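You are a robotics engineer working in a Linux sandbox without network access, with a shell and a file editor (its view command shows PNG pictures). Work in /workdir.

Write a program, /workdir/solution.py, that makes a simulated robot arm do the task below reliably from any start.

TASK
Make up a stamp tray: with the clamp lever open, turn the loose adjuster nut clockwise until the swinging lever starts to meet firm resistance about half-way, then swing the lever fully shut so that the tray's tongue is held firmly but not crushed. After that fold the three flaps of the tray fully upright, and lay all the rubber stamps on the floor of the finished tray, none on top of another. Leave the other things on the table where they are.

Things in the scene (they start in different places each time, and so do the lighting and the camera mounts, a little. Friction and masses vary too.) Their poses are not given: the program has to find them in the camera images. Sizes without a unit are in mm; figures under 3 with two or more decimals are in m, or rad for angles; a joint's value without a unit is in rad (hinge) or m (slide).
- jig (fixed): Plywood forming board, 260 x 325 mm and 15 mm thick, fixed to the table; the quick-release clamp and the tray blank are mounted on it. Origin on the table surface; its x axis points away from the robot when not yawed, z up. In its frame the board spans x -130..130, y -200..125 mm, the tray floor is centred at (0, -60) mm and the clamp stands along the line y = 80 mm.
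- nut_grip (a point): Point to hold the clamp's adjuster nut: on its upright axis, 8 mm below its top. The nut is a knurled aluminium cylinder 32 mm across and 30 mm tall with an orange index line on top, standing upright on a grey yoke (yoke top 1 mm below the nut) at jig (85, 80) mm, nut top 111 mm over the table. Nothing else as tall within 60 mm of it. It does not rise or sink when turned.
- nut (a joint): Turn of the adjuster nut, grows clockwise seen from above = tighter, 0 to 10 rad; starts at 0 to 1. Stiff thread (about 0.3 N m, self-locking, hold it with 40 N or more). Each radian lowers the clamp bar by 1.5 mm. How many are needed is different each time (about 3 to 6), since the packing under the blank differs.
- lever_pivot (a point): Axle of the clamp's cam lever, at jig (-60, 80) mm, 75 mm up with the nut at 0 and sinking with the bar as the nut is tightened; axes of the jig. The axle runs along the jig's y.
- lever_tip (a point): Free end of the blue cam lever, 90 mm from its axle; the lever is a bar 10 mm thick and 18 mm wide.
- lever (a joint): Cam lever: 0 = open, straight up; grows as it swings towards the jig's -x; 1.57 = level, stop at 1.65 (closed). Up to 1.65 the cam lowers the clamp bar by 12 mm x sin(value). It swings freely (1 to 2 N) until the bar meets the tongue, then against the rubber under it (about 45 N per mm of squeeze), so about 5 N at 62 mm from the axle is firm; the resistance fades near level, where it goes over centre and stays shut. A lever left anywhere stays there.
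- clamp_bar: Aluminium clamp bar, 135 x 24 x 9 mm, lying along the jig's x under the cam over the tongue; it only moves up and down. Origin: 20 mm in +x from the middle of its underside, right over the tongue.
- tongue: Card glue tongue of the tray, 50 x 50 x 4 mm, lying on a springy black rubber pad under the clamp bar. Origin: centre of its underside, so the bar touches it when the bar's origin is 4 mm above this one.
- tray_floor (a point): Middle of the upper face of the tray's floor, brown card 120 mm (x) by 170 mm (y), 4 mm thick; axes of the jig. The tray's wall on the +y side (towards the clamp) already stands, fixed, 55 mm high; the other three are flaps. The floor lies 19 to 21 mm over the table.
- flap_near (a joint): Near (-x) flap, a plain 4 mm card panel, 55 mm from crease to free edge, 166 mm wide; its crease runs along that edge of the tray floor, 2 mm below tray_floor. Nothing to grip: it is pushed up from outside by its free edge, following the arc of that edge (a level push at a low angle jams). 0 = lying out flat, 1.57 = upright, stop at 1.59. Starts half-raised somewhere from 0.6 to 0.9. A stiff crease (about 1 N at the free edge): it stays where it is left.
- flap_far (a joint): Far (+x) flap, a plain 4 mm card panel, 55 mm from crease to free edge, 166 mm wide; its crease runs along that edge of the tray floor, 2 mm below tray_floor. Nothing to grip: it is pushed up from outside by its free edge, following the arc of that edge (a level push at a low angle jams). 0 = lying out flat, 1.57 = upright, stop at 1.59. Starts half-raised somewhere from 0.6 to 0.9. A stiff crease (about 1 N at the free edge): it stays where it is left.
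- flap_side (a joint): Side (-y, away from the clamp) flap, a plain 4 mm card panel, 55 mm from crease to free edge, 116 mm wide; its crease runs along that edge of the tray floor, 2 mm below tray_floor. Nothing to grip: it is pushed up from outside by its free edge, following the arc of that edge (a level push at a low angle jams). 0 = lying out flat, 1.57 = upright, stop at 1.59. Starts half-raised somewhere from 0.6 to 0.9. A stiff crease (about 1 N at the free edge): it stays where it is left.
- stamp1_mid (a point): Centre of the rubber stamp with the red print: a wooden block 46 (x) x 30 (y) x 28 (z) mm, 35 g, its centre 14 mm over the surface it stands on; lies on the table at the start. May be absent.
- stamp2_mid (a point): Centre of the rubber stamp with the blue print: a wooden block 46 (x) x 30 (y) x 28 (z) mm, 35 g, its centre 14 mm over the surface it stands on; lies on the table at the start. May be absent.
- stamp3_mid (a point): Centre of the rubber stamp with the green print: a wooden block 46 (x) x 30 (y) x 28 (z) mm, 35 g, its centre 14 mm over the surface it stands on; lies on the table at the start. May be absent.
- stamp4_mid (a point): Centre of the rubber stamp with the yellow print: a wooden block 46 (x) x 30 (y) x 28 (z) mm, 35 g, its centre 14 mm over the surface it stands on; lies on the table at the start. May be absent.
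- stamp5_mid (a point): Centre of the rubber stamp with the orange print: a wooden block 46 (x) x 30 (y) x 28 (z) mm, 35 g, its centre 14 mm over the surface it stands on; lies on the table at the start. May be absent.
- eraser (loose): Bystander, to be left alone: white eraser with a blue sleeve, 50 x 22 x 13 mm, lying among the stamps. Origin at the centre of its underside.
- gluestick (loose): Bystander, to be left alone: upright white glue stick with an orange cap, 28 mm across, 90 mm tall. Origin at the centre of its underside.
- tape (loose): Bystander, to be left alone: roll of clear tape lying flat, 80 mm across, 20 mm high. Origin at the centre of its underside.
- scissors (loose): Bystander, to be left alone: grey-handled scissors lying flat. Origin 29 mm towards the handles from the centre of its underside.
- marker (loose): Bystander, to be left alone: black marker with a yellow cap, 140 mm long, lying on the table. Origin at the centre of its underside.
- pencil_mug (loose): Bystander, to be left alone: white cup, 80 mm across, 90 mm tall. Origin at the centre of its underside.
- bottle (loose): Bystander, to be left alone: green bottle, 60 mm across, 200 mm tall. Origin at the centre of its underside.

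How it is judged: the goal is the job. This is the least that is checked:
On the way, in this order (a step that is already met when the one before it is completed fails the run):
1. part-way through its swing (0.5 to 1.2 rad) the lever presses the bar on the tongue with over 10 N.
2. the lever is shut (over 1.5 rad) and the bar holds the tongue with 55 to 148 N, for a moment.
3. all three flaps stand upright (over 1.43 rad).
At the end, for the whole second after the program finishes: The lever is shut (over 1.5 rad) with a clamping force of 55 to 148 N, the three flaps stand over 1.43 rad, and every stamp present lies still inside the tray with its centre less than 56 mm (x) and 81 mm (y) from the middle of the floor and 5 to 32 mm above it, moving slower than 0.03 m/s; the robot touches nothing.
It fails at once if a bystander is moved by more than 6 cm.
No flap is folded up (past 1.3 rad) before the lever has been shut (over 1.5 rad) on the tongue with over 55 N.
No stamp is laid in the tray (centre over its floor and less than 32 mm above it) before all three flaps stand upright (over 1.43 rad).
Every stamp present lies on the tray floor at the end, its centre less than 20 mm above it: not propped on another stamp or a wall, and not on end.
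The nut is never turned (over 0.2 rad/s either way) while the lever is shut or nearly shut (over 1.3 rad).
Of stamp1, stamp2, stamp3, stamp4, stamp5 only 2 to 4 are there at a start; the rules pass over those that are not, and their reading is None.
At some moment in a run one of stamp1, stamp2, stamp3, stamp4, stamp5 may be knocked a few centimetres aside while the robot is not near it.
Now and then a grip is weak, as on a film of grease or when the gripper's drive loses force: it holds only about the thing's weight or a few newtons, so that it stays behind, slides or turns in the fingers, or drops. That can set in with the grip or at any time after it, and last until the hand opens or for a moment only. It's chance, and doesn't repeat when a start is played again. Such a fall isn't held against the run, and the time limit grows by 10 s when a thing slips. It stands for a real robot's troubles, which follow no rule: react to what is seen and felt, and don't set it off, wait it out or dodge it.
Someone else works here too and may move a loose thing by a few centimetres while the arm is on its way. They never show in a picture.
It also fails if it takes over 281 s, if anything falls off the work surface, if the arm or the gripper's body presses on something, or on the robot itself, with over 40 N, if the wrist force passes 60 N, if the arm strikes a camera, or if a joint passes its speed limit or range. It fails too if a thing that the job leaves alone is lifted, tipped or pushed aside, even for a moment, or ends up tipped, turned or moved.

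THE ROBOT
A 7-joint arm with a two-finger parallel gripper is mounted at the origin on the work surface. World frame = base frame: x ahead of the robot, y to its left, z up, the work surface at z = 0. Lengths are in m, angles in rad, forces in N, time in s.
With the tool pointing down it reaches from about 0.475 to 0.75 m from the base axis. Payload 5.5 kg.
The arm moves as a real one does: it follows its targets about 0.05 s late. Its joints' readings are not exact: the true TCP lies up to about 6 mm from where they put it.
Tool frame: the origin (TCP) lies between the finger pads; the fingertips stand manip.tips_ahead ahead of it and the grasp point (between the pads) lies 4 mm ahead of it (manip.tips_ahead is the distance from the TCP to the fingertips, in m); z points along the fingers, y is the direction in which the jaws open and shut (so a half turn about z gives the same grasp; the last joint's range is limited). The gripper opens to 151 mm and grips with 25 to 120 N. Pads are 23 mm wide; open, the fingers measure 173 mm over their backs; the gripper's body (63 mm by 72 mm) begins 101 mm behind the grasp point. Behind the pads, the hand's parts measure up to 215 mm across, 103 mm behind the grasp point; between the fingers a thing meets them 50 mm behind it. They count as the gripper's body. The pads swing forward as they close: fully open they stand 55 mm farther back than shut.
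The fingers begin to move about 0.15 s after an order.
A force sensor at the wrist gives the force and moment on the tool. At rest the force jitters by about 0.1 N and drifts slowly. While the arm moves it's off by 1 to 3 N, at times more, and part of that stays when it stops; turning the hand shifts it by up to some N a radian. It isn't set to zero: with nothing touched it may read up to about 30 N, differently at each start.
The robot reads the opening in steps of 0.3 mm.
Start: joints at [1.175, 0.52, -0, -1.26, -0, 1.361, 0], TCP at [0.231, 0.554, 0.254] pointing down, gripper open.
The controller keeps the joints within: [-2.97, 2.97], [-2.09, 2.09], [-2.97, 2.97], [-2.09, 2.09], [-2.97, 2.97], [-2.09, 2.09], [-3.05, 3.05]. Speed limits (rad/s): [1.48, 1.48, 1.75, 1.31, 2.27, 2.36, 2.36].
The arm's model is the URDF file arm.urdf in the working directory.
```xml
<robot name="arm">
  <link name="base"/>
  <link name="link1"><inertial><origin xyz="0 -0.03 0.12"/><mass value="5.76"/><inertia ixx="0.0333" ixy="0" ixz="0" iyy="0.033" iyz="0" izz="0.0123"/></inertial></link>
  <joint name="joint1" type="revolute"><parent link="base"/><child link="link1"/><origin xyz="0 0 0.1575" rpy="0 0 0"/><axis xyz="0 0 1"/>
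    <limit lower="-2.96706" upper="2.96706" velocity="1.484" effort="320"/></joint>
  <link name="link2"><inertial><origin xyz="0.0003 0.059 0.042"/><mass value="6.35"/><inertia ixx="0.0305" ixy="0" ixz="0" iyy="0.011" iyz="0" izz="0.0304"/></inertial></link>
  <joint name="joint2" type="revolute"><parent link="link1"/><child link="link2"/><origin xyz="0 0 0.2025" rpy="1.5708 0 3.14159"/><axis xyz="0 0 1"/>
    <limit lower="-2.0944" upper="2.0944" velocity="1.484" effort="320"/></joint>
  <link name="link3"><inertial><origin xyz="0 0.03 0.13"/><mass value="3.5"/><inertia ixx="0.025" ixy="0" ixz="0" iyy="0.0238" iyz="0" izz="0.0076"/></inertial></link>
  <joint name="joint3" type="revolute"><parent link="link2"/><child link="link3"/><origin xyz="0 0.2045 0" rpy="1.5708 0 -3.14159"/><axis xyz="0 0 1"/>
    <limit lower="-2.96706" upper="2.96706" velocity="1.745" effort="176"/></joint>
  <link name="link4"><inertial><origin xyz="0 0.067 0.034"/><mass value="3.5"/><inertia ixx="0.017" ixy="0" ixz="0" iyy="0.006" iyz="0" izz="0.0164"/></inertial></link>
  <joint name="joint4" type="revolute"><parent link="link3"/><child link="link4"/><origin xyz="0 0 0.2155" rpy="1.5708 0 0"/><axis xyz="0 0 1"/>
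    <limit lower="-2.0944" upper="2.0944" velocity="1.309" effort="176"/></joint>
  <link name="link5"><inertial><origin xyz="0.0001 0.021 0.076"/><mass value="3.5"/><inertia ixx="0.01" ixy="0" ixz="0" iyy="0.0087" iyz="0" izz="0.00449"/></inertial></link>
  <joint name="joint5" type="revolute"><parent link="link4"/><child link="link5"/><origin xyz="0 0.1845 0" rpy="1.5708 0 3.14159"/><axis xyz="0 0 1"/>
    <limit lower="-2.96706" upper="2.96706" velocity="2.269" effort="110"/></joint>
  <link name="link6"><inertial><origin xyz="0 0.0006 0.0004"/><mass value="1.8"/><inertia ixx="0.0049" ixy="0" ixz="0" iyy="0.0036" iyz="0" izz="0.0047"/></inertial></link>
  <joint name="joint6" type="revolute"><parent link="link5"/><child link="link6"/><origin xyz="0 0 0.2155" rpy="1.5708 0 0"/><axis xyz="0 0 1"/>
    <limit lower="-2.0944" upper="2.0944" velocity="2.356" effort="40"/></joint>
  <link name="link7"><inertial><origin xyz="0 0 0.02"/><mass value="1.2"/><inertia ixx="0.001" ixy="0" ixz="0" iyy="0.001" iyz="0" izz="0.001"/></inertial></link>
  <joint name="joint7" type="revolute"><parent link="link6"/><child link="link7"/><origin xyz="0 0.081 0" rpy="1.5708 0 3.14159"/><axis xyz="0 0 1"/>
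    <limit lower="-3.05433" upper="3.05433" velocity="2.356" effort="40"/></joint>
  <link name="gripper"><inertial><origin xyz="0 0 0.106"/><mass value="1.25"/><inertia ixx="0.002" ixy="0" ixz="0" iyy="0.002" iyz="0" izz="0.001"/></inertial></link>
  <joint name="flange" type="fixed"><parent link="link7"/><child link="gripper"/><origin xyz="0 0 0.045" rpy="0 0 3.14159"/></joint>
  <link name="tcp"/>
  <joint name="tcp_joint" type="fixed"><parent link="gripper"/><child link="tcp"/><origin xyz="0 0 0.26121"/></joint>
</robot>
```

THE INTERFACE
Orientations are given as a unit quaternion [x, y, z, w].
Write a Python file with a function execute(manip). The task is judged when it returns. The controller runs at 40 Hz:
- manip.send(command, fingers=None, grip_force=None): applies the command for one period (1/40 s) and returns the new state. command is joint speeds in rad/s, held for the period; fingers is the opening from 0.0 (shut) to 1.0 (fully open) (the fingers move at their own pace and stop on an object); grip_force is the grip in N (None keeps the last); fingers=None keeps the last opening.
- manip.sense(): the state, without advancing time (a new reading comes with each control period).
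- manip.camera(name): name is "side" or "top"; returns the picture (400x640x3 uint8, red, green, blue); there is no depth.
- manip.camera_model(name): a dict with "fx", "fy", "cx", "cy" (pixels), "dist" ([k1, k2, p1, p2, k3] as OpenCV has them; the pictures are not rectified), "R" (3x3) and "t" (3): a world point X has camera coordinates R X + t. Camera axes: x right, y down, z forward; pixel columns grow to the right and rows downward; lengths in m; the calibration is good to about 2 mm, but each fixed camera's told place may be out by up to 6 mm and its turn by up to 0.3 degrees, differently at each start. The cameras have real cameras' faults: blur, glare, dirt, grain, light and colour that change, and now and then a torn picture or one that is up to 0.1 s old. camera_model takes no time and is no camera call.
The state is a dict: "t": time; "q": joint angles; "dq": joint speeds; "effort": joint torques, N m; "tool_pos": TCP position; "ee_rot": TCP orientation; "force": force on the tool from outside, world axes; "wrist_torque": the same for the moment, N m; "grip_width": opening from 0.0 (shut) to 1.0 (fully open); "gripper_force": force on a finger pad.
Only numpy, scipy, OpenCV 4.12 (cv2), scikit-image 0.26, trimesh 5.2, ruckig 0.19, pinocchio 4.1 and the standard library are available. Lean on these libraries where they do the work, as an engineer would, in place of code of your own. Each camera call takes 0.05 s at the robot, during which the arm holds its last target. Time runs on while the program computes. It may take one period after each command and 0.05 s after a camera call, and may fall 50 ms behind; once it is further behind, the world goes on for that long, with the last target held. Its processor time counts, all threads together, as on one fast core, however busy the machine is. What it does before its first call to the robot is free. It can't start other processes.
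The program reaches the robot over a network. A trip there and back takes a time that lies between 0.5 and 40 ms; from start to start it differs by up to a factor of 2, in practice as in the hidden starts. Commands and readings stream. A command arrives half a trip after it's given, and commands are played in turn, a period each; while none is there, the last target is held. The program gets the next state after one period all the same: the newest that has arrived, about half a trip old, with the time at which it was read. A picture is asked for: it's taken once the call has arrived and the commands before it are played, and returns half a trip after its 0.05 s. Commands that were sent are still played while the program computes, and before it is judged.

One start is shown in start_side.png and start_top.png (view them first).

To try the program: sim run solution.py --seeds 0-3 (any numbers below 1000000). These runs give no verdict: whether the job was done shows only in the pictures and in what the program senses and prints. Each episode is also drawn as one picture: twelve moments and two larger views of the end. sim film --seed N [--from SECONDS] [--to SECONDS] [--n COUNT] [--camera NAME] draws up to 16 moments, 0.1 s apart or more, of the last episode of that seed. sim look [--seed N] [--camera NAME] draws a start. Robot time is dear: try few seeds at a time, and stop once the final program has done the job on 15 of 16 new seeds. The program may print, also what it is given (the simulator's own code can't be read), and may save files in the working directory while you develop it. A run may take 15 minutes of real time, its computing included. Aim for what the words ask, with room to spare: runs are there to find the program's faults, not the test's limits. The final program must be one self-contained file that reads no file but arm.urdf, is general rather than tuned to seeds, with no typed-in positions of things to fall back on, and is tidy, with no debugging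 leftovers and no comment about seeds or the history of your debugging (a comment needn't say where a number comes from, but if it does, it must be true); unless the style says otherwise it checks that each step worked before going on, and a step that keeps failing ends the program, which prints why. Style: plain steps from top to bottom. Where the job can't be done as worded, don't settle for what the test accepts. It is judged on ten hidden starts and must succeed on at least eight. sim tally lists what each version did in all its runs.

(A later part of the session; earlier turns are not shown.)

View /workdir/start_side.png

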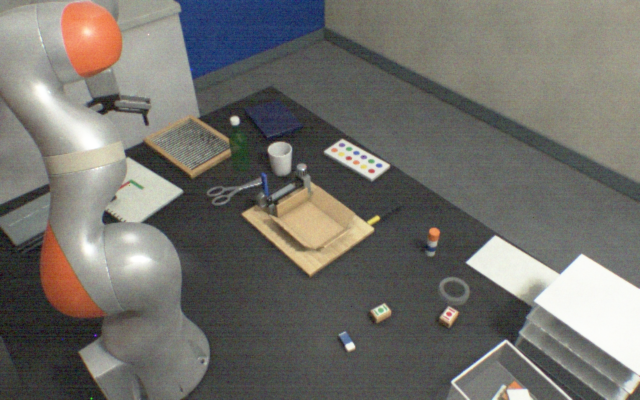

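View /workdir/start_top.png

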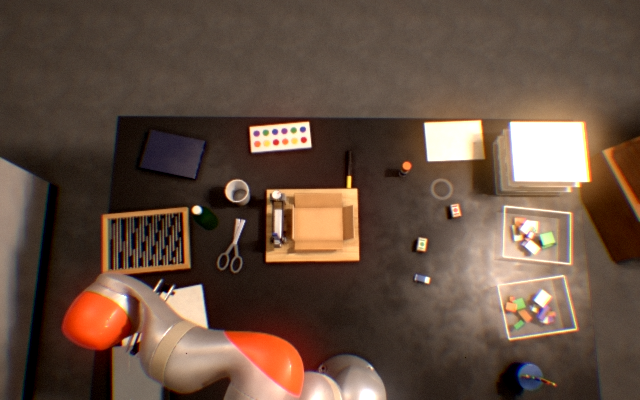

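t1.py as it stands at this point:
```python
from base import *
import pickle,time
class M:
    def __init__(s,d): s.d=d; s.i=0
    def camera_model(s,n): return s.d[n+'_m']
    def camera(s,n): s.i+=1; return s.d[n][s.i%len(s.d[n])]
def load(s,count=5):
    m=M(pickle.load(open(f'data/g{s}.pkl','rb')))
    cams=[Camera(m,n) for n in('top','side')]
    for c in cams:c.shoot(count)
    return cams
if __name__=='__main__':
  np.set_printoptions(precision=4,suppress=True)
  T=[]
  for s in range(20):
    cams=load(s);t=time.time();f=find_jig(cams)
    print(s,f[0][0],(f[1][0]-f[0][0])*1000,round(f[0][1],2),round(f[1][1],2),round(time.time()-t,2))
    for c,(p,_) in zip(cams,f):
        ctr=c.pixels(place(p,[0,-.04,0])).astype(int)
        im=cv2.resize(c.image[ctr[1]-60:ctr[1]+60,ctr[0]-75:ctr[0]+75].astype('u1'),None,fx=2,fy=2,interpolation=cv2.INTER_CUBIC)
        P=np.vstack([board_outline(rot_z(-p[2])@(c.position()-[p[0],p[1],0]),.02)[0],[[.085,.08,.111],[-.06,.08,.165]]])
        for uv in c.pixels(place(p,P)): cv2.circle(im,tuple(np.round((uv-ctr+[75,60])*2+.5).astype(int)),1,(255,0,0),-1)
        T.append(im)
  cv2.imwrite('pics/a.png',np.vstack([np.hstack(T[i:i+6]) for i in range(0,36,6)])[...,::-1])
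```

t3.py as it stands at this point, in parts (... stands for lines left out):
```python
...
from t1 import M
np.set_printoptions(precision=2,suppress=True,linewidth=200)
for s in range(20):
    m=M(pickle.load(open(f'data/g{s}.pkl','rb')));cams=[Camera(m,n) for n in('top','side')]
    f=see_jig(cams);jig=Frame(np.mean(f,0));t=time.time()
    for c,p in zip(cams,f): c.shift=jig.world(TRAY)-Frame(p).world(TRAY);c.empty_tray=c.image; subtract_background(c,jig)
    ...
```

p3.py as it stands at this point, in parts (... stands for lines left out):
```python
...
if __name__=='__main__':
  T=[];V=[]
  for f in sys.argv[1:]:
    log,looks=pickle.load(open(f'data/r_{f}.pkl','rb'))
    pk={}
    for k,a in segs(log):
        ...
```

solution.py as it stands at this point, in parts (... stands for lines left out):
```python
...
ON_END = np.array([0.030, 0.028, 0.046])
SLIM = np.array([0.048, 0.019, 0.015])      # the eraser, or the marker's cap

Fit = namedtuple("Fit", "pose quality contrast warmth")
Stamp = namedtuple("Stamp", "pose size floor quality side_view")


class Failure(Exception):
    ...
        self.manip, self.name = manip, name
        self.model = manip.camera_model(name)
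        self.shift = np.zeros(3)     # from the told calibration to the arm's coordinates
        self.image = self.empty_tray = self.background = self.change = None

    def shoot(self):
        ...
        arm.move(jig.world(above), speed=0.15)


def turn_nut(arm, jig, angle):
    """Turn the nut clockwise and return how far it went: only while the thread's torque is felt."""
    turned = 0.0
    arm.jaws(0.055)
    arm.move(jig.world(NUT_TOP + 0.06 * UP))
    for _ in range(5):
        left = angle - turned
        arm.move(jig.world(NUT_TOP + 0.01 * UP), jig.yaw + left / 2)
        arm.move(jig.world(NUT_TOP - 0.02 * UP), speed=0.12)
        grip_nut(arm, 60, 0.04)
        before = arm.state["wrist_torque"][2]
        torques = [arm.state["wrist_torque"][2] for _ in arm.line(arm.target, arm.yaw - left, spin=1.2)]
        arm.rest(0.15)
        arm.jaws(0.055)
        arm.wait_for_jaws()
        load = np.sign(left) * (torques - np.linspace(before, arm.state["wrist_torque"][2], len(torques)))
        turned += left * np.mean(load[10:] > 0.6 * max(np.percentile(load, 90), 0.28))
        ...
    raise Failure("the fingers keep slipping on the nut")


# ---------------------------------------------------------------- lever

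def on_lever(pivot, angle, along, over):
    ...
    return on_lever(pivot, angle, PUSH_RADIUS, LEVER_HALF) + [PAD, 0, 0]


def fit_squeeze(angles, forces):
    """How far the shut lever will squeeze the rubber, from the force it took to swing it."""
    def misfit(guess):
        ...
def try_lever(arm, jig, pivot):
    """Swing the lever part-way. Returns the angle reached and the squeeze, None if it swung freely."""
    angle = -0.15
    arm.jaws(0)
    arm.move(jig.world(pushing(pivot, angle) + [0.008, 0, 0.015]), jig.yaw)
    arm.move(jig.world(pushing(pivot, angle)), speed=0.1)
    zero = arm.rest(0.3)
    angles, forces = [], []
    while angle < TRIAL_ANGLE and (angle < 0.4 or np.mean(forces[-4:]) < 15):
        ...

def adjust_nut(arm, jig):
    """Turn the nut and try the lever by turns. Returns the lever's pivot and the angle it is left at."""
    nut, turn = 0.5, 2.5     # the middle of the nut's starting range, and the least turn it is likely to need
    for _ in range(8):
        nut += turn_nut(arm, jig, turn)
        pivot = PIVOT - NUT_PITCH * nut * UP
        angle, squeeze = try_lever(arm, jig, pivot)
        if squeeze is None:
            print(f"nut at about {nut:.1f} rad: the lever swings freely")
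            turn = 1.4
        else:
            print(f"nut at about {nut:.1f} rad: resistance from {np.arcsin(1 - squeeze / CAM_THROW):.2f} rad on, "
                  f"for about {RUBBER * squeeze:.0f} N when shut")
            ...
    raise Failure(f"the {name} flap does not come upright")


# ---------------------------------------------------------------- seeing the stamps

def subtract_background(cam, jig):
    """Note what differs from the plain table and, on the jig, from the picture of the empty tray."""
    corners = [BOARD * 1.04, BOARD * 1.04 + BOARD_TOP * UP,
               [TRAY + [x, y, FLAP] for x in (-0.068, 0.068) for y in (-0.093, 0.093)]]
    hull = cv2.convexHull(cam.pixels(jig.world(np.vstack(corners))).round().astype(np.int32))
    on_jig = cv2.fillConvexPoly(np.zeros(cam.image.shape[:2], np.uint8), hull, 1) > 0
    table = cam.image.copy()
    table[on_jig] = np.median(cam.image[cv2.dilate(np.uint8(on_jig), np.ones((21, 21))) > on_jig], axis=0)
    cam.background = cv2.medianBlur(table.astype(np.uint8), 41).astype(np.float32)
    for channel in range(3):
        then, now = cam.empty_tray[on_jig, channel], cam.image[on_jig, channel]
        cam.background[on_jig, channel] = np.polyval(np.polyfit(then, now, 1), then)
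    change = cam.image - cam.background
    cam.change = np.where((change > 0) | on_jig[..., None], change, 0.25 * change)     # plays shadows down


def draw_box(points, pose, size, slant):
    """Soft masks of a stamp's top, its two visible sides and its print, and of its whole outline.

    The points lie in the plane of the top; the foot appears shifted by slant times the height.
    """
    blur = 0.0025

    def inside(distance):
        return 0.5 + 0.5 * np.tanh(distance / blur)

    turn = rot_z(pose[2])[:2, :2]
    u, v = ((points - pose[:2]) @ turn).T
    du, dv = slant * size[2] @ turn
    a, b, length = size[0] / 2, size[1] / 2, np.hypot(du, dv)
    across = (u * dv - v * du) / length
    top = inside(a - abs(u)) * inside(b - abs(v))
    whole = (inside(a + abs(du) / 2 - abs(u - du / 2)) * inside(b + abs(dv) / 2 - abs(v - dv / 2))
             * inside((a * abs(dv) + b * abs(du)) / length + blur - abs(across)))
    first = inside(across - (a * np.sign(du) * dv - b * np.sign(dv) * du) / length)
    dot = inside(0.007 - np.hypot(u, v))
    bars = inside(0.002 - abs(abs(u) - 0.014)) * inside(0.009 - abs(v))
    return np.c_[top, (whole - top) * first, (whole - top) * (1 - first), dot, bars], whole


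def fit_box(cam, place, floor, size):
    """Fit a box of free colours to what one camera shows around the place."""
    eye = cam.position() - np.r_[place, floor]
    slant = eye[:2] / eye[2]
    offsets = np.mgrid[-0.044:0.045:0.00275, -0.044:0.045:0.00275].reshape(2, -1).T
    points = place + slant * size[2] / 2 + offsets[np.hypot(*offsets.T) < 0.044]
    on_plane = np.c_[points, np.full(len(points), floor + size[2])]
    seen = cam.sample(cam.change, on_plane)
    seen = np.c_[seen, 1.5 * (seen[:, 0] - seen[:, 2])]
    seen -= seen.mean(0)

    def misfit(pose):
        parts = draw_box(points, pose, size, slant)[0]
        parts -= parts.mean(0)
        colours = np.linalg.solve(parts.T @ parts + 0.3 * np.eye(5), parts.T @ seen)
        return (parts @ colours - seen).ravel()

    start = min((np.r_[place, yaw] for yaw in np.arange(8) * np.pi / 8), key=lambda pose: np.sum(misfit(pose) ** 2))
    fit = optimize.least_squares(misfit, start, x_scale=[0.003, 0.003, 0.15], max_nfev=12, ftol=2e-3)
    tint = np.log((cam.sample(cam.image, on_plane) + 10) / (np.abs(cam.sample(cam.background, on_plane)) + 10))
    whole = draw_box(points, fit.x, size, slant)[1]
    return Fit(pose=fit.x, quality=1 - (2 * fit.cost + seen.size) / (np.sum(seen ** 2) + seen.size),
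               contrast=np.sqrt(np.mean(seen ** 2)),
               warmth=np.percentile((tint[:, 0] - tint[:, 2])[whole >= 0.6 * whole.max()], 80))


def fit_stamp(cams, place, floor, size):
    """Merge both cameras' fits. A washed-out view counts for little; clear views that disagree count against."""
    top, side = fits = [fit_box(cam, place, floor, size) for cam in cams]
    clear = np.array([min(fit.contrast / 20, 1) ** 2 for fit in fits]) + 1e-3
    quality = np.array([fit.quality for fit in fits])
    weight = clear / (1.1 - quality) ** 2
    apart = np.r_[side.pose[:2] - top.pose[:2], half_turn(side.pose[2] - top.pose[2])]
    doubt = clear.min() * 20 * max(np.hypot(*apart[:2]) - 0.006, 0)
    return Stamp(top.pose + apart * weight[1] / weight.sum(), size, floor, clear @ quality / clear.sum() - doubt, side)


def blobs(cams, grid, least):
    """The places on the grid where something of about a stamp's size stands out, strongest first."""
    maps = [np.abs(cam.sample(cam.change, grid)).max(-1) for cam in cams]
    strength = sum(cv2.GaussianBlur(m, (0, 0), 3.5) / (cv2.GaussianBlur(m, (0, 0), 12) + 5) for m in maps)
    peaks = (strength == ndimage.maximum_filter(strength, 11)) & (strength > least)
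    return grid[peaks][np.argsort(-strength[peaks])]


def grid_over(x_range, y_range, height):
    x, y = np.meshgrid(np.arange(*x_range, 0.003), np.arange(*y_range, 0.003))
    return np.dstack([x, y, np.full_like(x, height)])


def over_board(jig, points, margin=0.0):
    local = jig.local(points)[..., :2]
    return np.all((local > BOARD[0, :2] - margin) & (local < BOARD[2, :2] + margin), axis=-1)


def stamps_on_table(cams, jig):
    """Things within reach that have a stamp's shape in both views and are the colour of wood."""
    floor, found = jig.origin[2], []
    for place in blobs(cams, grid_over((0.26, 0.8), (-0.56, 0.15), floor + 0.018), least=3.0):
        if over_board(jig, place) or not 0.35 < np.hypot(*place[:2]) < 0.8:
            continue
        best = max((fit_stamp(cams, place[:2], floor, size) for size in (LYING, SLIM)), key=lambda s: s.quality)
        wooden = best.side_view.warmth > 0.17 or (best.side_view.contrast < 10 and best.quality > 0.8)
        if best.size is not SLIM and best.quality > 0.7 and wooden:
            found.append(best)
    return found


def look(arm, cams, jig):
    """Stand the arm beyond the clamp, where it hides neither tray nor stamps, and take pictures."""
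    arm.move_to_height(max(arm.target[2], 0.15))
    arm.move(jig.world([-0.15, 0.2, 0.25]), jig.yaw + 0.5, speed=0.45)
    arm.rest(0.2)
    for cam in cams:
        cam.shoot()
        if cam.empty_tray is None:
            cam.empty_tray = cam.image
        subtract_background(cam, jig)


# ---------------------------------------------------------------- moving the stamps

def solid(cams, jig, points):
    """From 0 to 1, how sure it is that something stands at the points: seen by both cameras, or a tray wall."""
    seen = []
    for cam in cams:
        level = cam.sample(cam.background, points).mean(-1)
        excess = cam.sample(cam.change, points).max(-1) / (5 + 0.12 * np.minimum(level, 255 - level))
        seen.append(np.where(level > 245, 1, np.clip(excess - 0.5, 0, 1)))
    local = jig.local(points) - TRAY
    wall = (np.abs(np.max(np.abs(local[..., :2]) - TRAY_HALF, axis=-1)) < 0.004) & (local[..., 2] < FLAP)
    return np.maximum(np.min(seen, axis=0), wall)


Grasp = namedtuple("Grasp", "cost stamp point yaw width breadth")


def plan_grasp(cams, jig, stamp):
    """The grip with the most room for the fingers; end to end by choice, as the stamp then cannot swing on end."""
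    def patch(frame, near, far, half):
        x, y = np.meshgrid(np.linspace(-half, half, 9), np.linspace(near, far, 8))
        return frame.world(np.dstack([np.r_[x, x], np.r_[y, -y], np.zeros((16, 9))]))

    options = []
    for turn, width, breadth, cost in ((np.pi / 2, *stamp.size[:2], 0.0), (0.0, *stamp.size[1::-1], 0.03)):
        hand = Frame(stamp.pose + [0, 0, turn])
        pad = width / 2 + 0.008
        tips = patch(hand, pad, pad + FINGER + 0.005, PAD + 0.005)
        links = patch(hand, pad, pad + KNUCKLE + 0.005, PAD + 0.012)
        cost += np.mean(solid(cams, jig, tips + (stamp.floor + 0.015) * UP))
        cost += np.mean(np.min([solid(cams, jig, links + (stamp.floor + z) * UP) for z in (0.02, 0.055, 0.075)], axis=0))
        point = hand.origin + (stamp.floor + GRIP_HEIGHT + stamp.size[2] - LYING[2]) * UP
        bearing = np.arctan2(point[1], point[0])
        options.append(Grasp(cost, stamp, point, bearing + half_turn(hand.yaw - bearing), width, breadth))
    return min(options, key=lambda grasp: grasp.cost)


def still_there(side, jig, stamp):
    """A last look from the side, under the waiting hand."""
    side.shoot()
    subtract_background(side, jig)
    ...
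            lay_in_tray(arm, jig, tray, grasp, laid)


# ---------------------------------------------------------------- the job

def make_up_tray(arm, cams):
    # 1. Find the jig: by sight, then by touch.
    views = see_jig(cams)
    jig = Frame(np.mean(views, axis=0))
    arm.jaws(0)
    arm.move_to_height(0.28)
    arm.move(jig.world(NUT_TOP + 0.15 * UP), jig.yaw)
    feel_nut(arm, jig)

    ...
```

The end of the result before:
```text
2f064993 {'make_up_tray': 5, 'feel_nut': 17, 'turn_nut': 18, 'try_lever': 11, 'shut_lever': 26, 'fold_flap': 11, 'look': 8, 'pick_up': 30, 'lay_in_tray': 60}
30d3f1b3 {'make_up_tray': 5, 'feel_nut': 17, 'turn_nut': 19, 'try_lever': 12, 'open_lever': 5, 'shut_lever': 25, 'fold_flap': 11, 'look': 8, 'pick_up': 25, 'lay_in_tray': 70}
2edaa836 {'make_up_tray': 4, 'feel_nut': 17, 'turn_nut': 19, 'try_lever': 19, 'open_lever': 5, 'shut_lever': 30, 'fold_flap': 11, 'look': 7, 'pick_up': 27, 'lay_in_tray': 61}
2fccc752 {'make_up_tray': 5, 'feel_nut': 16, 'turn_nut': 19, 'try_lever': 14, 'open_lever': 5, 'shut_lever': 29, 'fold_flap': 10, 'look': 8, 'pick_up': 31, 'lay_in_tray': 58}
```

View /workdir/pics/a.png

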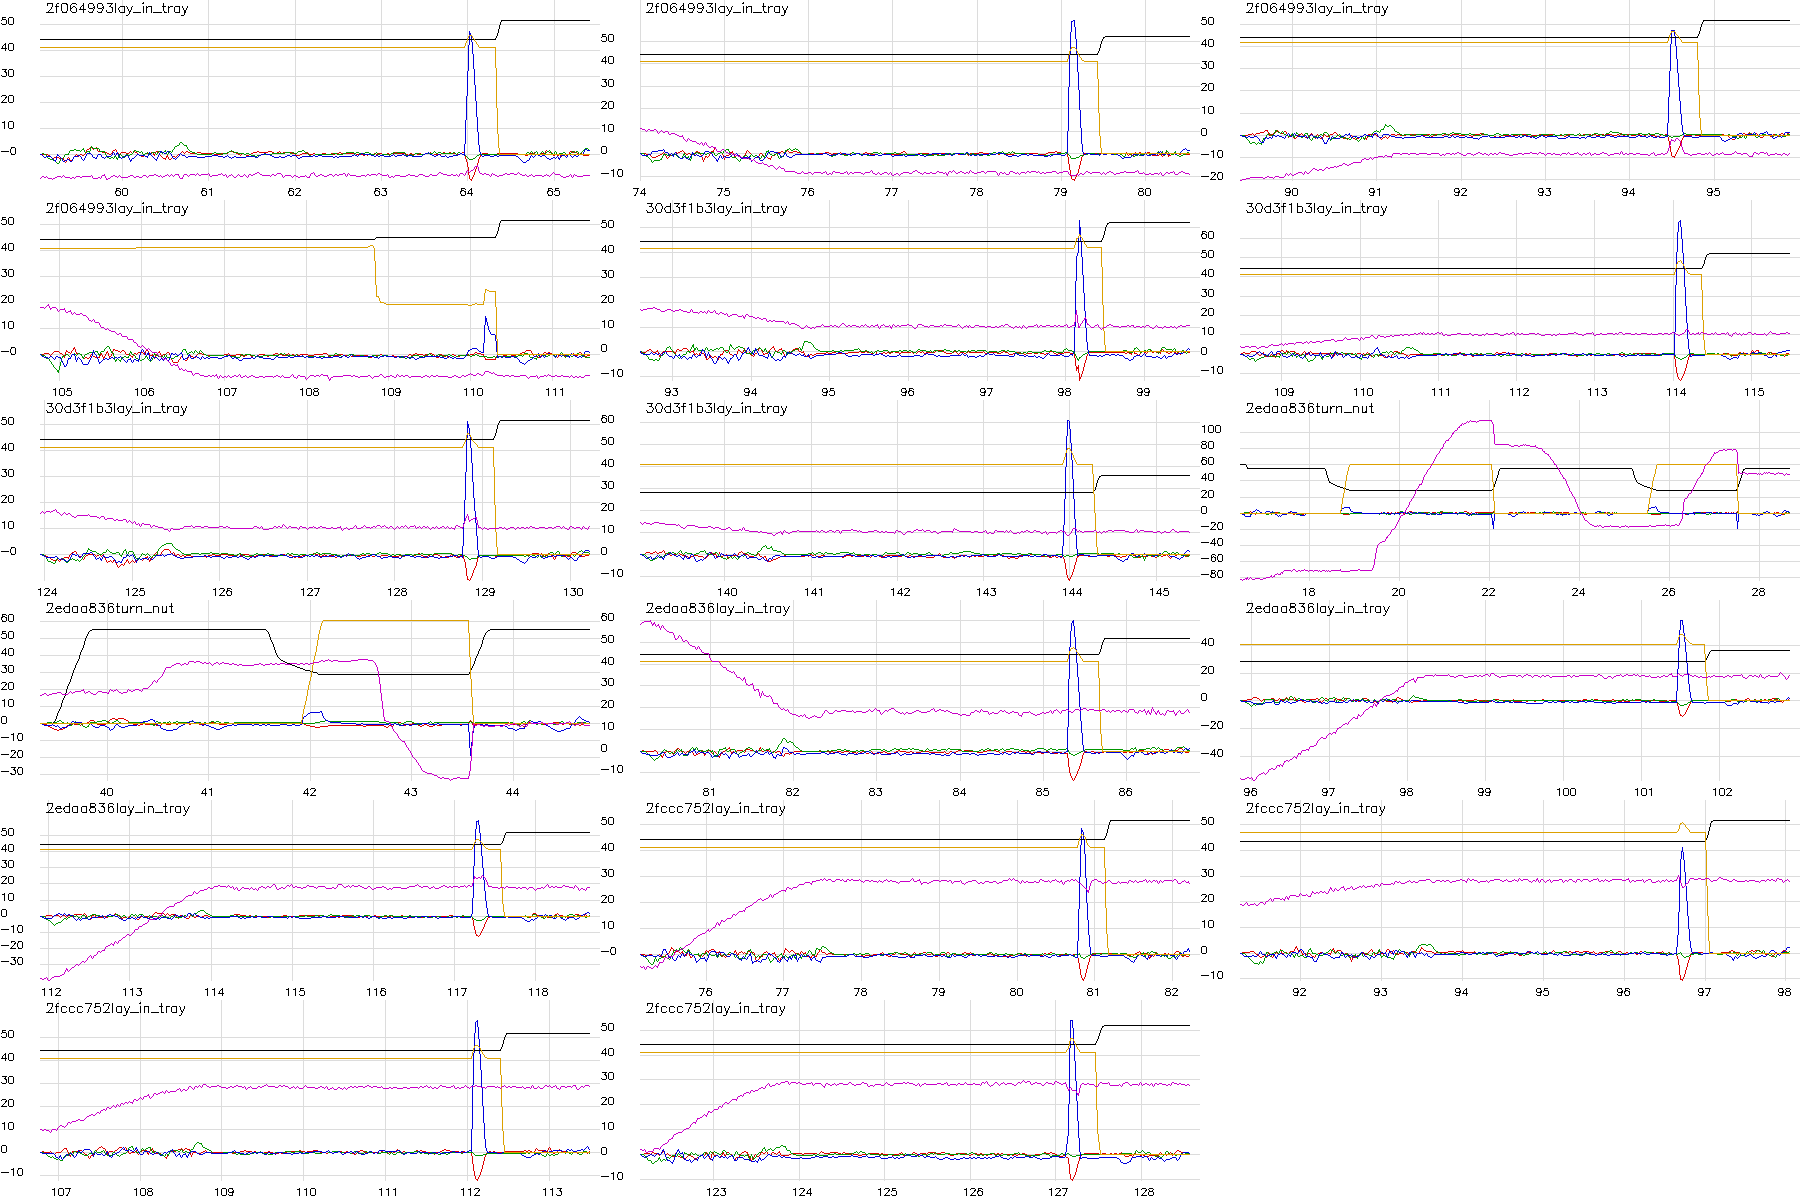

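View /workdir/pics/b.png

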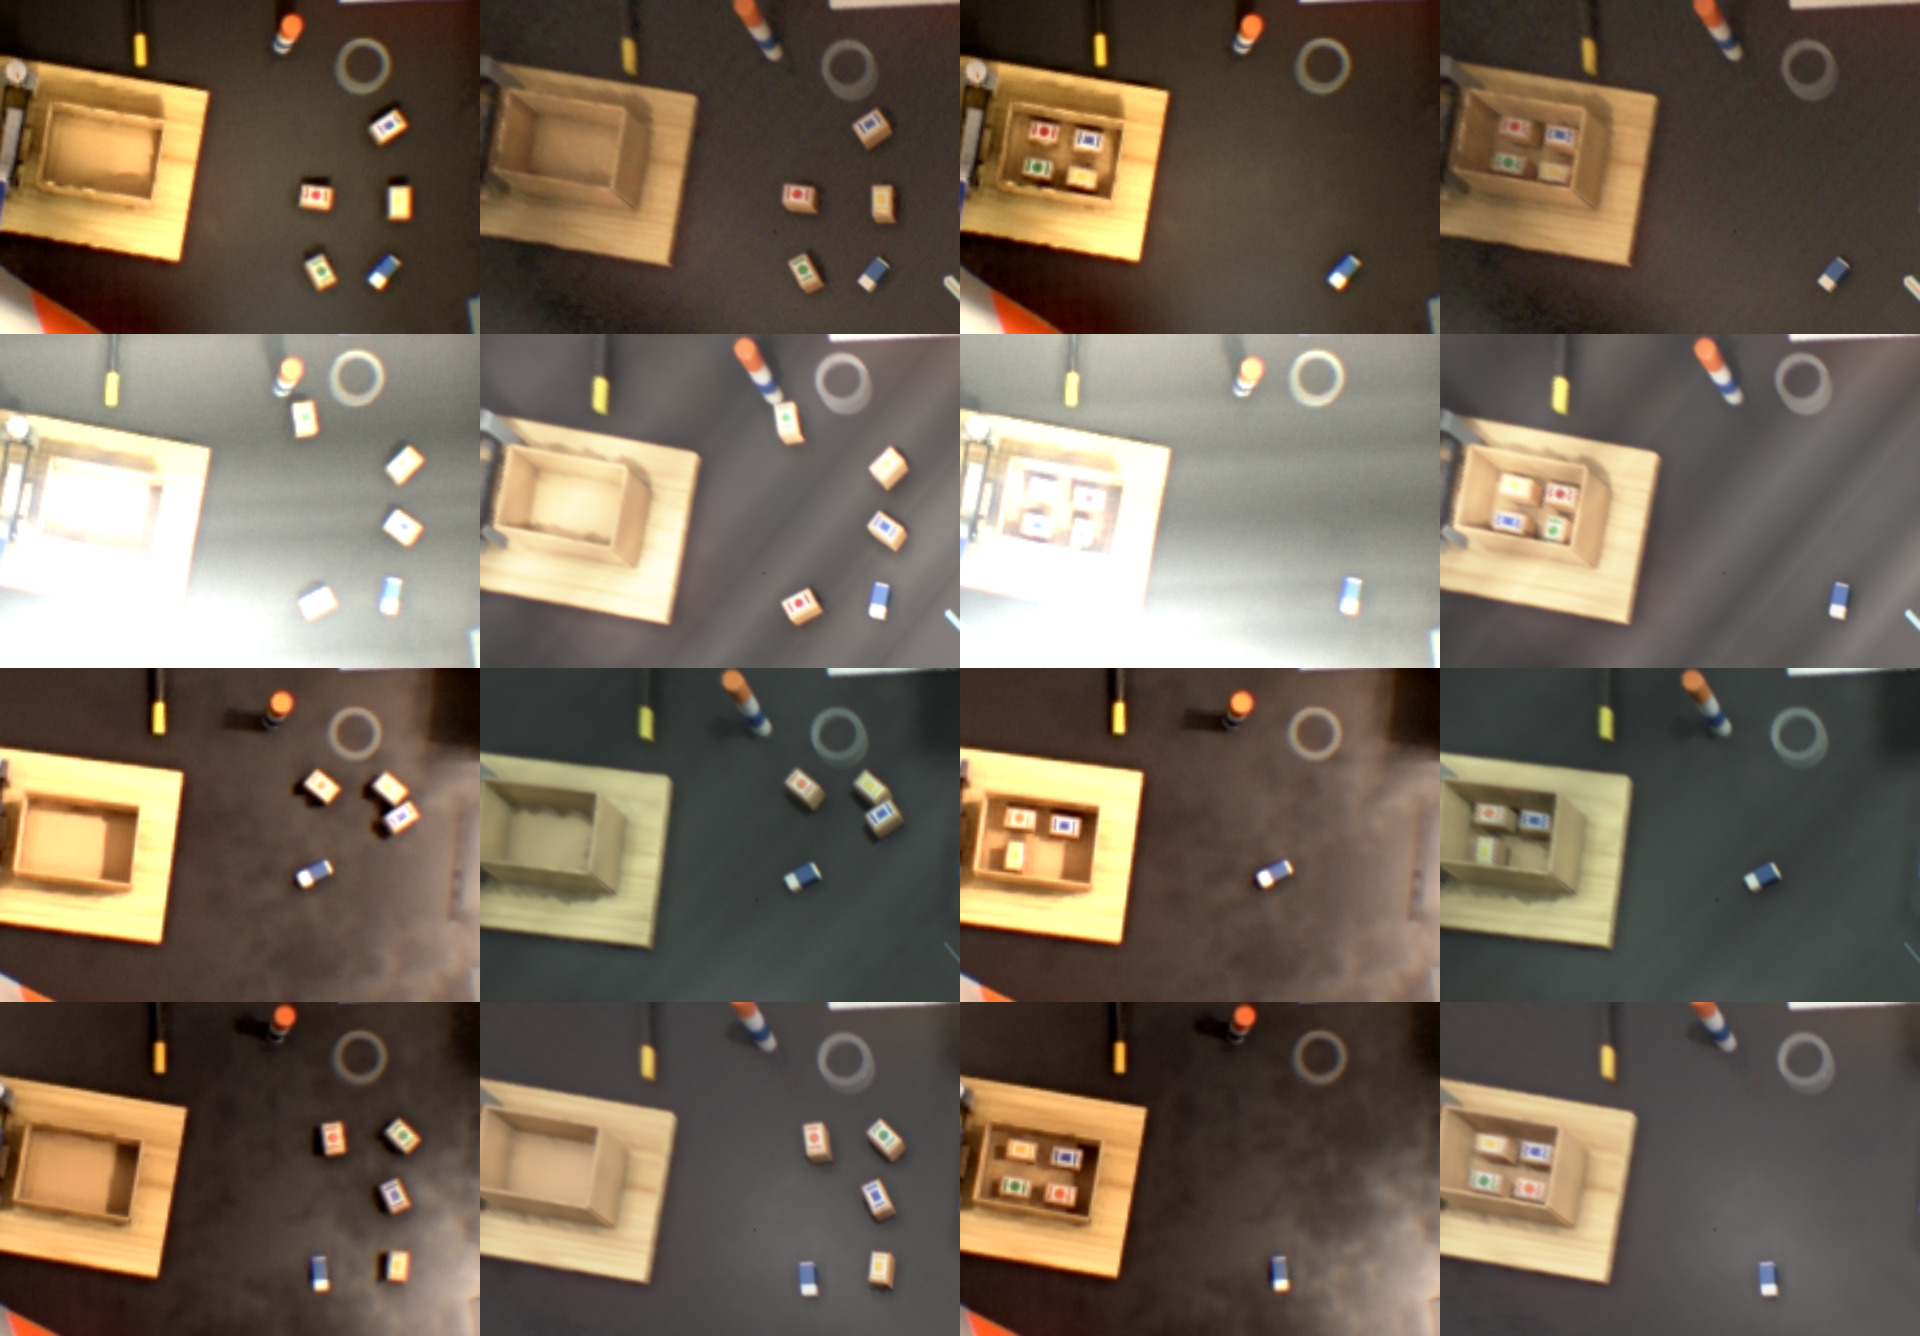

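```bash
cd /workdir; python - <<'E'
s=open('solution.py').read()
def between(a,b,new):
    global s
    i=s.index(a);j=s.index(b,i);s=s[:i]+new+s[j:]

between('def turn_nut','# ---------------------------------------------------------------- lever','''def turn_nut(arm, jig, angle):
    """Turn the nut clockwise by the angle."""
    arm.jaws(0.055)
    arm.move(jig.world(NUT_TOP + 0.07 * UP))
    arm.move(jig.world(NUT_TOP + 0.01 * UP), jig.yaw + angle / 2)
    arm.move(jig.world(NUT_TOP - 0.02 * UP), speed=0.12)
    grip_nut(arm, 60, 0.04)
    arm.move(arm.target, arm.yaw - angle)
    arm.rest(0.15)
    arm.jaws(0.055)
    arm.wait_for_jaws()
    arm.move(jig.world(NUT_TOP + 0.07 * UP))


''')
between('def fit_squeeze','def fit_squeeze','''def feel_pivot(arm, jig, highest):
    """Touch the top of the open lever. Its axle sinks with the nut, so this shows how far that really turned."""
    top = highest + LEVER_LENGTH * UP
    arm.jaws(0)
    arm.move(jig.world(top + 0.015 * UP), jig.yaw)
    arm.move(jig.world(top + 0.004 * UP), speed=0.1)
    felt = arm.touch(jig.world(top - 0.014 * UP), jump=6)
    arm.move(jig.world(top + 0.008 * UP))
    if felt is None:
        raise Failure("the lever does not stand open")
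    return np.r_[PIVOT[:2], jig.local(felt)[2] - LEVER_LENGTH]


''')
s=s.replace('''    arm.jaws(0)
    arm.move(jig.world(pushing(pivot, angle) + [0.008, 0, 0.015]), jig.yaw)
    arm.move(jig.world(pushing(pivot, angle)), speed=0.1)
''','''    start = jig.world(pushing(pivot, angle))
    arm.move(np.r_[start[:2], arm.target[2]])
    arm.move(start, speed=0.15)
''')
between('    nut, turn = 0.5','        angle, squeeze = try_lever','''    pivot, turn = PIVOT, 2.3     # about the least that is ever needed
    for _ in range(8):
        turn_nut(arm, jig, turn)
        pivot = feel_pivot(arm, jig, pivot + max(-turn, 0) * NUT_PITCH * UP)
        nut = (PIVOT - pivot)[2] / NUT_PITCH
''')
s=s.replace("nut at about {nut:.1f}","nut at about {nut:.2f}")
s=s.replace('jump=7)\n','jump=7, speed=0.008)\n')
s=s.replace("empty_tray","reference")
s=s.replace('''Fit = namedtuple("Fit", "pose quality contrast warmth")
Stamp = namedtuple("Stamp", "pose size floor quality side_view")
''','''SLOTS = np.array([[0.027, 0.033], [-0.027, 0.033], [0.027, -0.033], [-0.027, -0.033]])      # clamp end first

Box = namedtuple("Box", "pose floor size")      # pose is (x, y, yaw); floor is the height it stands at
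View = namedtuple("View", "box quality clarity warmth")
Stamp = namedtuple("Stamp", "box quality side_view neighbours")
Grasp = namedtuple("Grasp", "cost point yaw width breadth slide")
''')

between('# ---------------------------------------------------------------- seeing','# ---------------------------------------------------------------- the job','''# ---------------------------------------------------------------- seeing the stamps

def subtract_background(cam, jig):
    """Note what differs from the plain table and, on the jig, from the reference picture."""
    corners = [BOARD * 1.04, BOARD * 1.04 + BOARD_TOP * UP,
               [TRAY + [x, y, FLAP] for x in (-0.068, 0.068) for y in (-0.093, 0.093)]]
    hull = cv2.convexHull(cam.pixels(jig.world(np.vstack(corners))).round().astype(np.int32))
    on_jig = cv2.fillConvexPoly(np.zeros(cam.image.shape[:2], np.uint8), hull, 1) > 0
    table = cam.image.copy()
    table[on_jig] = np.median(cam.image[cv2.dilate(np.uint8(on_jig), np.ones((21, 21))) > on_jig], axis=0)
    cam.background = cv2.medianBlur(table.astype(np.uint8), 41).astype(np.float32)
    then, now = cam.reference[on_jig], cam.image[on_jig]
    cam.background[on_jig] = then * np.median((now + 1) / (then + 1), axis=0)
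    change = cam.image - cam.background
    cam.change = np.where((change > 0) | on_jig[..., None], change, 0.25 * change)     # plays shadows down


def look(arm, cams, jig):
    """Stand the arm beyond the clamp, where it hides neither tray nor stamps, and take pictures."""
    arm.move_to_height(max(arm.target[2], 0.13), speed=0.2)
    arm.move(jig.world([-0.15, 0.2, 0.25]), jig.yaw + 0.5, speed=0.45)
    arm.rest(0.2)
    for cam in cams:
        cam.shoot()
        if cam.reference is None:
            cam.reference = cam.image
        subtract_background(cam, jig)


def along_rays(eye, points, height):
    """Where the rays from the eye to the points pass the height."""
    return eye + (points - eye) * ((height - eye[2]) / (points[..., 2:] - eye[2]))


def draw_box(eye, points, box, grow=0.0):
    """Soft masks, on the rays to the points, of a box's outline and of its top, two sides and a stamp's print."""
    blur = 0.0025

    def inside(distance):
        return 0.5 + 0.5 * np.tanh(distance / blur)

    frame = Frame(box.pose)
    u, v, _ = frame.local(along_rays(eye, points, box.floor + box.size[2])).T
    du, dv, _ = frame.local(eye) * box.size[2] / (eye[2] - box.floor)
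    a, b, length = box.size[0] / 2 + grow, box.size[1] / 2 + grow, np.hypot(du, dv)
    across = (u * dv - v * du) / length
    top = inside(a - abs(u)) * inside(b - abs(v))
    whole = (inside(a + abs(du) / 2 - abs(u - du / 2)) * inside(b + abs(dv) / 2 - abs(v - dv / 2))
             * inside((a * abs(dv) + b * abs(du)) / length + blur - abs(across)))
    first = inside(across - (a * np.sign(du) * dv - b * np.sign(dv) * du) / length)
    dot = inside(0.007 - np.hypot(u, v))
    bars = inside(0.002 - abs(abs(u) - 0.014)) * inside(0.009 - abs(v))
    return whole, np.c_[top, (whole - top) * first, (whole - top) * (1 - first), dot, bars]


def tray_margin(jig, points):
    """How far inside the tray's walls the points are, seen from above."""
    return np.min(TRAY_HALF - np.abs(jig.local(points) - TRAY)[..., :2], axis=-1)


def fit_box(cam, jig, box, neighbours):
    """Fit the box, with free colours, to what one camera shows around it, leaving out its neighbours."""
    eye = cam.position()
    offsets = np.mgrid[-0.055:0.056:0.00275, -0.055:0.056:0.00275, 0:1].reshape(3, -1).T
    for _ in range(2):
        points = np.r_[box.pose[:2], box.floor + box.size[2] / 2] + offsets
        use = draw_box(eye, points, box, grow=0.01)[0] > 0.5
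        own = draw_box(eye, points, box)[0] > 0.5
        for other in neighbours:
            use &= own | (draw_box(eye, points, other, grow=0.003)[0] < 0.5)
        if tray_margin(jig, np.r_[box.pose[:2], 0]) > 0:
            use &= own & (use.sum() < 0) | (tray_margin(jig, along_rays(eye, points, jig.world(TRAY)[2] + FLAP)) > 0.003)
        if use.sum() < 40:
            return View(box, 0.0, 0.0, 0.0)
        points = points[use]
        background = cam.sample(cam.background, points)
        seen = background + cam.sample(cam.change, points)
        brightness = background.mean(1) / max(background.mean(), 1)
        signal = np.c_[seen, 1.5 * (seen[:, 0] - seen[:, 2])]

        def unexplained(columns):
            ridge = 0.3 * np.diag(np.arange(columns.shape[1]) > 3) + 0.001 * np.eye(columns.shape[1])
            return (columns @ np.linalg.solve(columns.T @ columns + ridge, columns.T @ signal) - signal).ravel()

        def misfit(pose):
            whole, parts = draw_box(eye, points, box._replace(pose=pose))
            return unexplained(np.c_[(1 - whole) * brightness, parts])

        start = min((box.pose + [0, 0, turn] for turn in np.arange(6) * np.pi / 6), key=lambda p: np.sum(misfit(p) ** 2))
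        fit = optimize.least_squares(misfit, start, x_scale=[0.003, 0.003, 0.15], max_nfev=8, ftol=3e-3)
        moved = np.hypot(*(fit.x - box.pose)[:2]) + 0.02 * abs(half_turn(fit.x[2] - box.pose[2]))
        box = box._replace(pose=fit.x)
        if moved < 0.004:
            break

    grain = 4 * signal.size
    whole = draw_box(eye, points, box)[0]
    tint = np.log((seen + 10) / (background + 10))[whole >= 0.6 * whole.max()]
    return View(box, quality=1 - (2 * fit.cost + grain) / (np.sum(unexplained(brightness[:, None]) ** 2) + grain),
                clarity=np.clip((250 - background.mean()) / 80, 0.02, 1),
                warmth=np.percentile(tint[:, 0] - tint[:, 2], 80))


def fit_stamp(cams, jig, box, neighbours):
    """Merge both cameras' fits. A washed-out view counts for little; clear views that disagree count against."""
    top, side = views = [fit_box(cam, jig, box, neighbours) for cam in cams]
    clarity, quality = np.array([[view.clarity + 1e-3, view.quality] for view in views]).T
    weight = clarity / (1.1 - quality) ** 2
    apart = side.box.pose - top.box.pose
    apart[2] = half_turn(apart[2])
    doubt = 20 * clarity.min() * max(np.hypot(*apart[:2]) - 0.007, 0)
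    merged = box._replace(pose=top.box.pose + apart * weight[1] / weight.sum())
    return Stamp(merged, clarity @ quality / clarity.sum() - doubt, side, neighbours)


def blobs(cams, jig):
    """Rough boxes, strongest first, where something of a stamp's size stands out, from the tray's clamp end on."""
    cell = 0.003
    x, y = np.meshgrid(np.arange(0.26, 0.82, cell), np.arange(-0.56, 0.3, cell), indexing="ij")
    grid = np.dstack([x, y, np.zeros_like(x)])
    local = jig.local(grid)
    on_board = np.all((local[..., :2] > BOARD[0, :2]) & (local[..., :2] < BOARD[2, :2]), axis=-1)
    floor = jig.origin[2] + np.where(tray_margin(jig, grid) > 0, TRAY[2], np.where(on_board, BOARD_TOP, 0.0))
    grid[..., 2] = floor + 0.02
    maps = [np.abs(cam.sample(cam.change, grid)).max(-1) for cam in cams]
    standing_out = np.float32(sum(m / (ndimage.maximum_filter(cv2.GaussianBlur(m, (0, 0), 2), 15) + 15) for m in maps))

    yaws, scores = np.arange(12) * np.pi / 12, []
    for yaw in yaws:
        spot = np.mgrid[-13:14, -13:14].transpose(1, 2, 0) * cell @ rot_z(yaw)[:2, :2]
        beyond = np.max(np.abs(spot) - LYING[:2] / 2, axis=-1)
        core, rim = beyond < 0, (beyond > 0.003) & (beyond < 0.011)
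        scores.append(cv2.filter2D(standing_out, -1, core / core.sum() - 0.7 * rim / rim.sum()))
    score, turn = np.max(scores, axis=0), yaws[np.argmax(scores, axis=0)]
    score[(local[..., 1] > TRAY[1] + TRAY_HALF[1]) | (np.hypot(x, y) > 0.8) | (np.hypot(x, y) < 0.35)] = 0

    boxes = []
    while score.max() > 0.4 and len(boxes) < 16:
        at = np.unravel_index(score.argmax(), score.shape)
        boxes.append(Box(np.array([x[at], y[at], turn[at]]), floor[at], LYING))
        spot = np.abs(Frame(boxes[-1].pose).local(grid)[..., :2])
        score[np.all(spot < LYING[:2] / 2 + 0.013, axis=-1)] = 0
    return boxes


def survey(cams, jig):
    """Each blob's best fit as a lying stamp, as a stamp on end or as something slimmer."""
    boxes, fits = blobs(cams, jig), []
    for i, box in enumerate(boxes):
        near = [other for other in boxes if other is not box and np.hypot(*(other.pose - box.pose)[:2]) < 0.08]
        fits.append(max((fit_stamp(cams, jig, box._replace(size=size), near) for size in (LYING, ON_END, SLIM)),
                        key=lambda stamp: stamp.quality))
    return fits


def is_stamp(stamp):
    wooden = 0.17 < stamp.side_view.warmth < 0.75 or stamp.side_view.clarity < 0.2
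    return stamp.quality > 0.7 and wooden


''')
open('solution.py','w').write(s)
E
cat > t3.py <<'E'
from solution import *
import pickle,time,sys
from t1 import M
from p3 import mk
np.set_printoptions(precision=2,suppress=True,linewidth=250)
def show(tag,cams,jig):
    t=time.process_time();F=survey(cams,jig);t=time.process_time()-t
    def d(x):return '%s%s(%.2f,%.2f)%.2f/%.2f'%('L' if x.box.size is LYING else 'E' if x.box.size is ON_END else 'S','j' if x.box.floor>jig.origin[2]+.01 else '',*x.box.pose[:2],x.quality,x.side_view.warmth)
    ok=[x for x in F if x.box.size is LYING and is_stamp(x)]
    rest=sorted([x for x in F if not any(x is o for o in ok) and x.box.size is not SLIM and (x.quality>.55 or x.box.floor>jig.origin[2]+.01)],key=lambda x:-x.quality)
    print(tag,'%.1fs'%t,len(F),len(ok),*map(d,ok),'|',*map(d,rest))
if len(sys.argv)==1:
  for s in range(20):
    m=M(pickle.load(open(f'data/g{s}.pkl','rb')));cams=[Camera(m,n) for n in('top','side')]
    f=see_jig(cams);jig=Frame(np.mean(f,0))
    for c,p in zip(cams,f): c.shift=jig.world(TRAY)-Frame(p).world(TRAY);c.reference=c.image; subtract_background(c,jig)
    show(s,cams,jig)
for f in sys.argv[1:]:
    L=[l for l in pickle.load(open(f'data/r_{f}.pkl','rb'))[1] if l['by']=='look']
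    for i in range(0,len(L),2):
        cams=[]
        for k in(0,1):
            c,jig=mk(L[i+k],L[max(i-2,0)+k]);subtract_background(c,jig);cams.append(c)
        show(f,cams,jig)
E
sed -i 's/empty_tray/reference/' p3.py; export OMP_NUM_THREADS=1; python t3.py; python t3.py 2f064993 30d3f1b3 2edaa836 2fccc752
```

```text
0 1.4s 16 2 L(0.51,-0.38)0.89/0.38 L(0.62,-0.26)0.88/0.34 | L(0.35,-0.54)0.83/0.00 E(0.75,-0.20)0.56/0.45
1 1.4s 16 2 L(0.61,-0.37)0.89/0.30 L(0.60,-0.27)0.88/0.34 | L(0.75,-0.20)0.55/0.10
2 1.4s 16 2 L(0.41,-0.36)0.94/0.43 L(0.52,-0.39)0.90/0.38 | L(0.35,-0.52)0.65/0.14 E(0.47,-0.53)0.61/0.02 E(0.30,-0.56)0.57/0.14
3 1.3s 16 2 L(0.39,-0.27)0.86/0.22 L(0.49,-0.28)0.91/0.27 | E(0.59,-0.38)0.66/0.00 L(0.77,-0.23)0.55/-0.00
4 1.4s 16 4 L(0.49,-0.39)0.90/0.45 L(0.38,-0.27)0.87/0.39 L(0.60,-0.37)0.87/0.44 L(0.50,-0.26)0.88/0.39 | E(0.74,-0.21)0.63/0.08
5 1.4s 16 2 L(0.38,-0.27)0.89/0.32 L(0.49,-0.38)0.87/0.24 | E(0.74,-0.19)0.57/0.56
6 1.4s 16 3 L(0.60,-0.38)0.90/0.45 L(0.50,-0.26)0.89/0.41 L(0.51,-0.38)0.91/0.46 |
7 1.4s 16 1 L(0.38,-0.27)0.90/0.22 | L(0.62,-0.26)0.85/0.08 E(0.74,-0.22)0.82/0.08 E(0.33,-0.52)0.62/0.08 E(0.37,-0.53)0.59/0.08
8 1.4s 16 4 L(0.50,-0.26)0.90/0.42 L(0.38,-0.28)0.91/0.44 L(0.39,-0.39)0.88/0.41 L(0.50,-0.41)0.91/0.41 | E(0.67,-0.38)0.74/0.03 L(0.76,-0.16)0.63/0.86 E(0.46,-0.57)0.61/0.01 E(0.73,-0.19)0.61/0.78
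9 1.3s 16 2 L(0.40,-0.38)0.84/0.30 L(0.61,-0.37)0.82/0.35 |
10 1.3s 16 3 L(0.59,-0.37)0.90/0.36 L(0.51,-0.38)0.91/0.39 L(0.61,-0.27)0.93/0.37 | E(0.69,-0.29)0.68/0.01
11 1.4s 16 4 L(0.39,-0.26)0.83/0.40 L(0.62,-0.26)0.86/0.38 L(0.50,-0.39)0.88/0.27 L(0.60,-0.39)0.89/0.32 | E(0.78,-0.17)0.70/0.67 E(0.31,-0.57)0.65/0.00 L(0.42,-0.56)0.65/0.01
12 1.3s 16 3 L(0.62,-0.26)0.90/0.42 L(0.61,-0.37)0.89/0.42 L(0.51,-0.39)0.85/0.42 | E(0.74,-0.20)0.68/0.53
13 1.3s 16 2 L(0.50,-0.27)0.91/0.35 L(0.61,-0.37)0.95/0.42 | E(0.74,-0.18)0.59/0.48
14 1.3s 16 2 L(0.49,-0.39)0.86/0.19 L(0.39,-0.38)0.89/0.34 | E(0.74,-0.20)0.58/0.09
15 1.3s 16 3 L(0.40,-0.26)0.91/0.35 L(0.51,-0.27)0.91/0.35 L(0.61,-0.39)0.79/0.28 | E(0.75,-0.21)0.62/0.53
16 1.2s 16 4 L(0.39,-0.28)0.89/0.38 L(0.49,-0.26)0.89/0.36 L(0.50,-0.40)0.89/0.29 L(0.61,-0.26)0.87/0.36 | L(0.34,-0.53)0.60/0.16 E(0.78,-0.20)0.55/0.77
17 1.2s 16 4 L(0.61,-0.37)0.89/0.35 L(0.50,-0.37)0.89/0.39 L(0.38,-0.38)0.92/0.40 L(0.39,-0.27)0.92/0.41 | L(0.33,-0.52)0.60/0.17
18 1.3s 16 4 L(0.40,-0.25)0.89/0.25 L(0.38,-0.37)0.85/0.31 L(0.62,-0.38)0.85/0.34 L(0.50,-0.27)0.90/0.37 | E(0.69,-0.29)0.68/0.02 L(0.47,-0.53)0.61/0.03 E(0.73,-0.19)0.57/0.15
19 1.3s 16 4 L(0.60,-0.38)0.89/0.35 L(0.63,-0.26)0.93/0.40 L(0.51,-0.37)0.86/0.33 L(0.40,-0.38)0.88/0.42 |
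2f064993 1.3s 16 4 L(0.50,-0.38)0.92/0.43 L(0.39,-0.27)0.88/0.39 L(0.61,-0.37)0.87/0.42 L(0.51,-0.26)0.89/0.40 | E(0.70,-0.29)0.66/0.01
2f064993 1.3s 16 3 L(0.50,-0.38)0.92/0.43 L(0.39,-0.27)0.88/0.38 L(0.61,-0.37)0.87/0.47 | E(0.70,-0.29)0.66/0.00
2f064993 1.3s 16 3 L(0.50,-0.38)0.92/0.41 L(0.61,-0.37)0.87/0.44 Lj(0.54,0.10)0.76/0.19 | E(0.69,-0.29)0.66/0.01 Ej(0.54,0.08)0.49/0.20
2f064993 1.3s 16 1 L(0.50,-0.38)0.92/0.42 | L(0.68,-0.36)0.61/0.01
2f064993 1.4s 16 0 | Lj(0.53,0.03)0.80/-0.01
30d3f1b3 1.3s 16 4 L(0.60,-0.39)0.84/0.37 L(0.67,-0.24)0.87/0.33 L(0.51,-0.39)0.86/0.28 L(0.40,-0.26)0.84/0.45 | E(0.31,-0.57)0.57/0.01
30d3f1b3 1.4s 16 3 L(0.51,-0.39)0.85/0.30 L(0.40,-0.26)0.83/0.47 L(0.67,-0.24)0.87/0.35 |
30d3f1b3 1.4s 16 2 L(0.67,-0.24)0.87/0.38 L(0.40,-0.26)0.84/0.44 | Ej(0.52,0.12)0.67/-0.04 E(0.74,-0.21)0.58/0.70 Lj(0.61,0.07)0.26/-0.03
30d3f1b3 1.4s 16 1 L(0.67,-0.24)0.86/0.42 |
30d3f1b3 1.5s 16 0 | E(0.73,-0.21)0.63/0.13 Ej(0.51,0.04)0.40/0.13 Lj(0.61,0.11)0.40/-0.03 Ej(0.56,0.04)0.22/0.13 Ej(0.60,0.00)0.21/0.11
2edaa836 1.4s 16 3 L(0.62,-0.27)0.91/0.43 L(0.58,-0.38)0.83/0.38 L(0.62,-0.37)0.82/0.37 | E(0.74,-0.20)0.64/0.27
2edaa836 1.4s 16 2 L(0.58,-0.38)0.83/0.36 L(0.62,-0.37)0.83/0.38 | Lj(0.57,0.13)0.78/0.10 E(0.74,-0.20)0.65/0.24
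2edaa836 1.4s 16 1 L(0.58,-0.38)0.85/0.39 | E(0.74,-0.20)0.64/0.31 Lj(0.52,0.16)0.60/-0.00
2edaa836 1.5s 16 0 | Lj(0.56,0.06)0.86/0.10 E(0.74,-0.20)0.64/0.26
2fccc752 1.4s 16 4 L(0.60,-0.39)0.89/0.37 L(0.59,-0.28)0.94/0.39 L(0.51,-0.38)0.85/0.34 L(0.40,-0.38)0.89/0.43 |
2fccc752 1.4s 16 3 L(0.60,-0.39)0.89/0.37 L(0.59,-0.28)0.94/0.39 L(0.51,-0.38)0.85/0.34 | Lj(0.57,0.12)0.83/0.15 Ej(0.56,0.11)0.61/0.15 Lj(0.57,0.16)0.60/0.04
2fccc752 1.4s 16 2 L(0.59,-0.28)0.94/0.40 L(0.51,-0.38)0.85/0.33 | Ej(0.51,0.12)0.59/0.10 Ej(0.52,0.15)0.53/-0.01
2fccc752 1.4s 16 1 L(0.59,-0.28)0.94/0.39 | Lj(0.56,0.06)0.87/0.06
2fccc752 1.5s 16 0 | Lj(0.51,0.07)0.79/0.01
```

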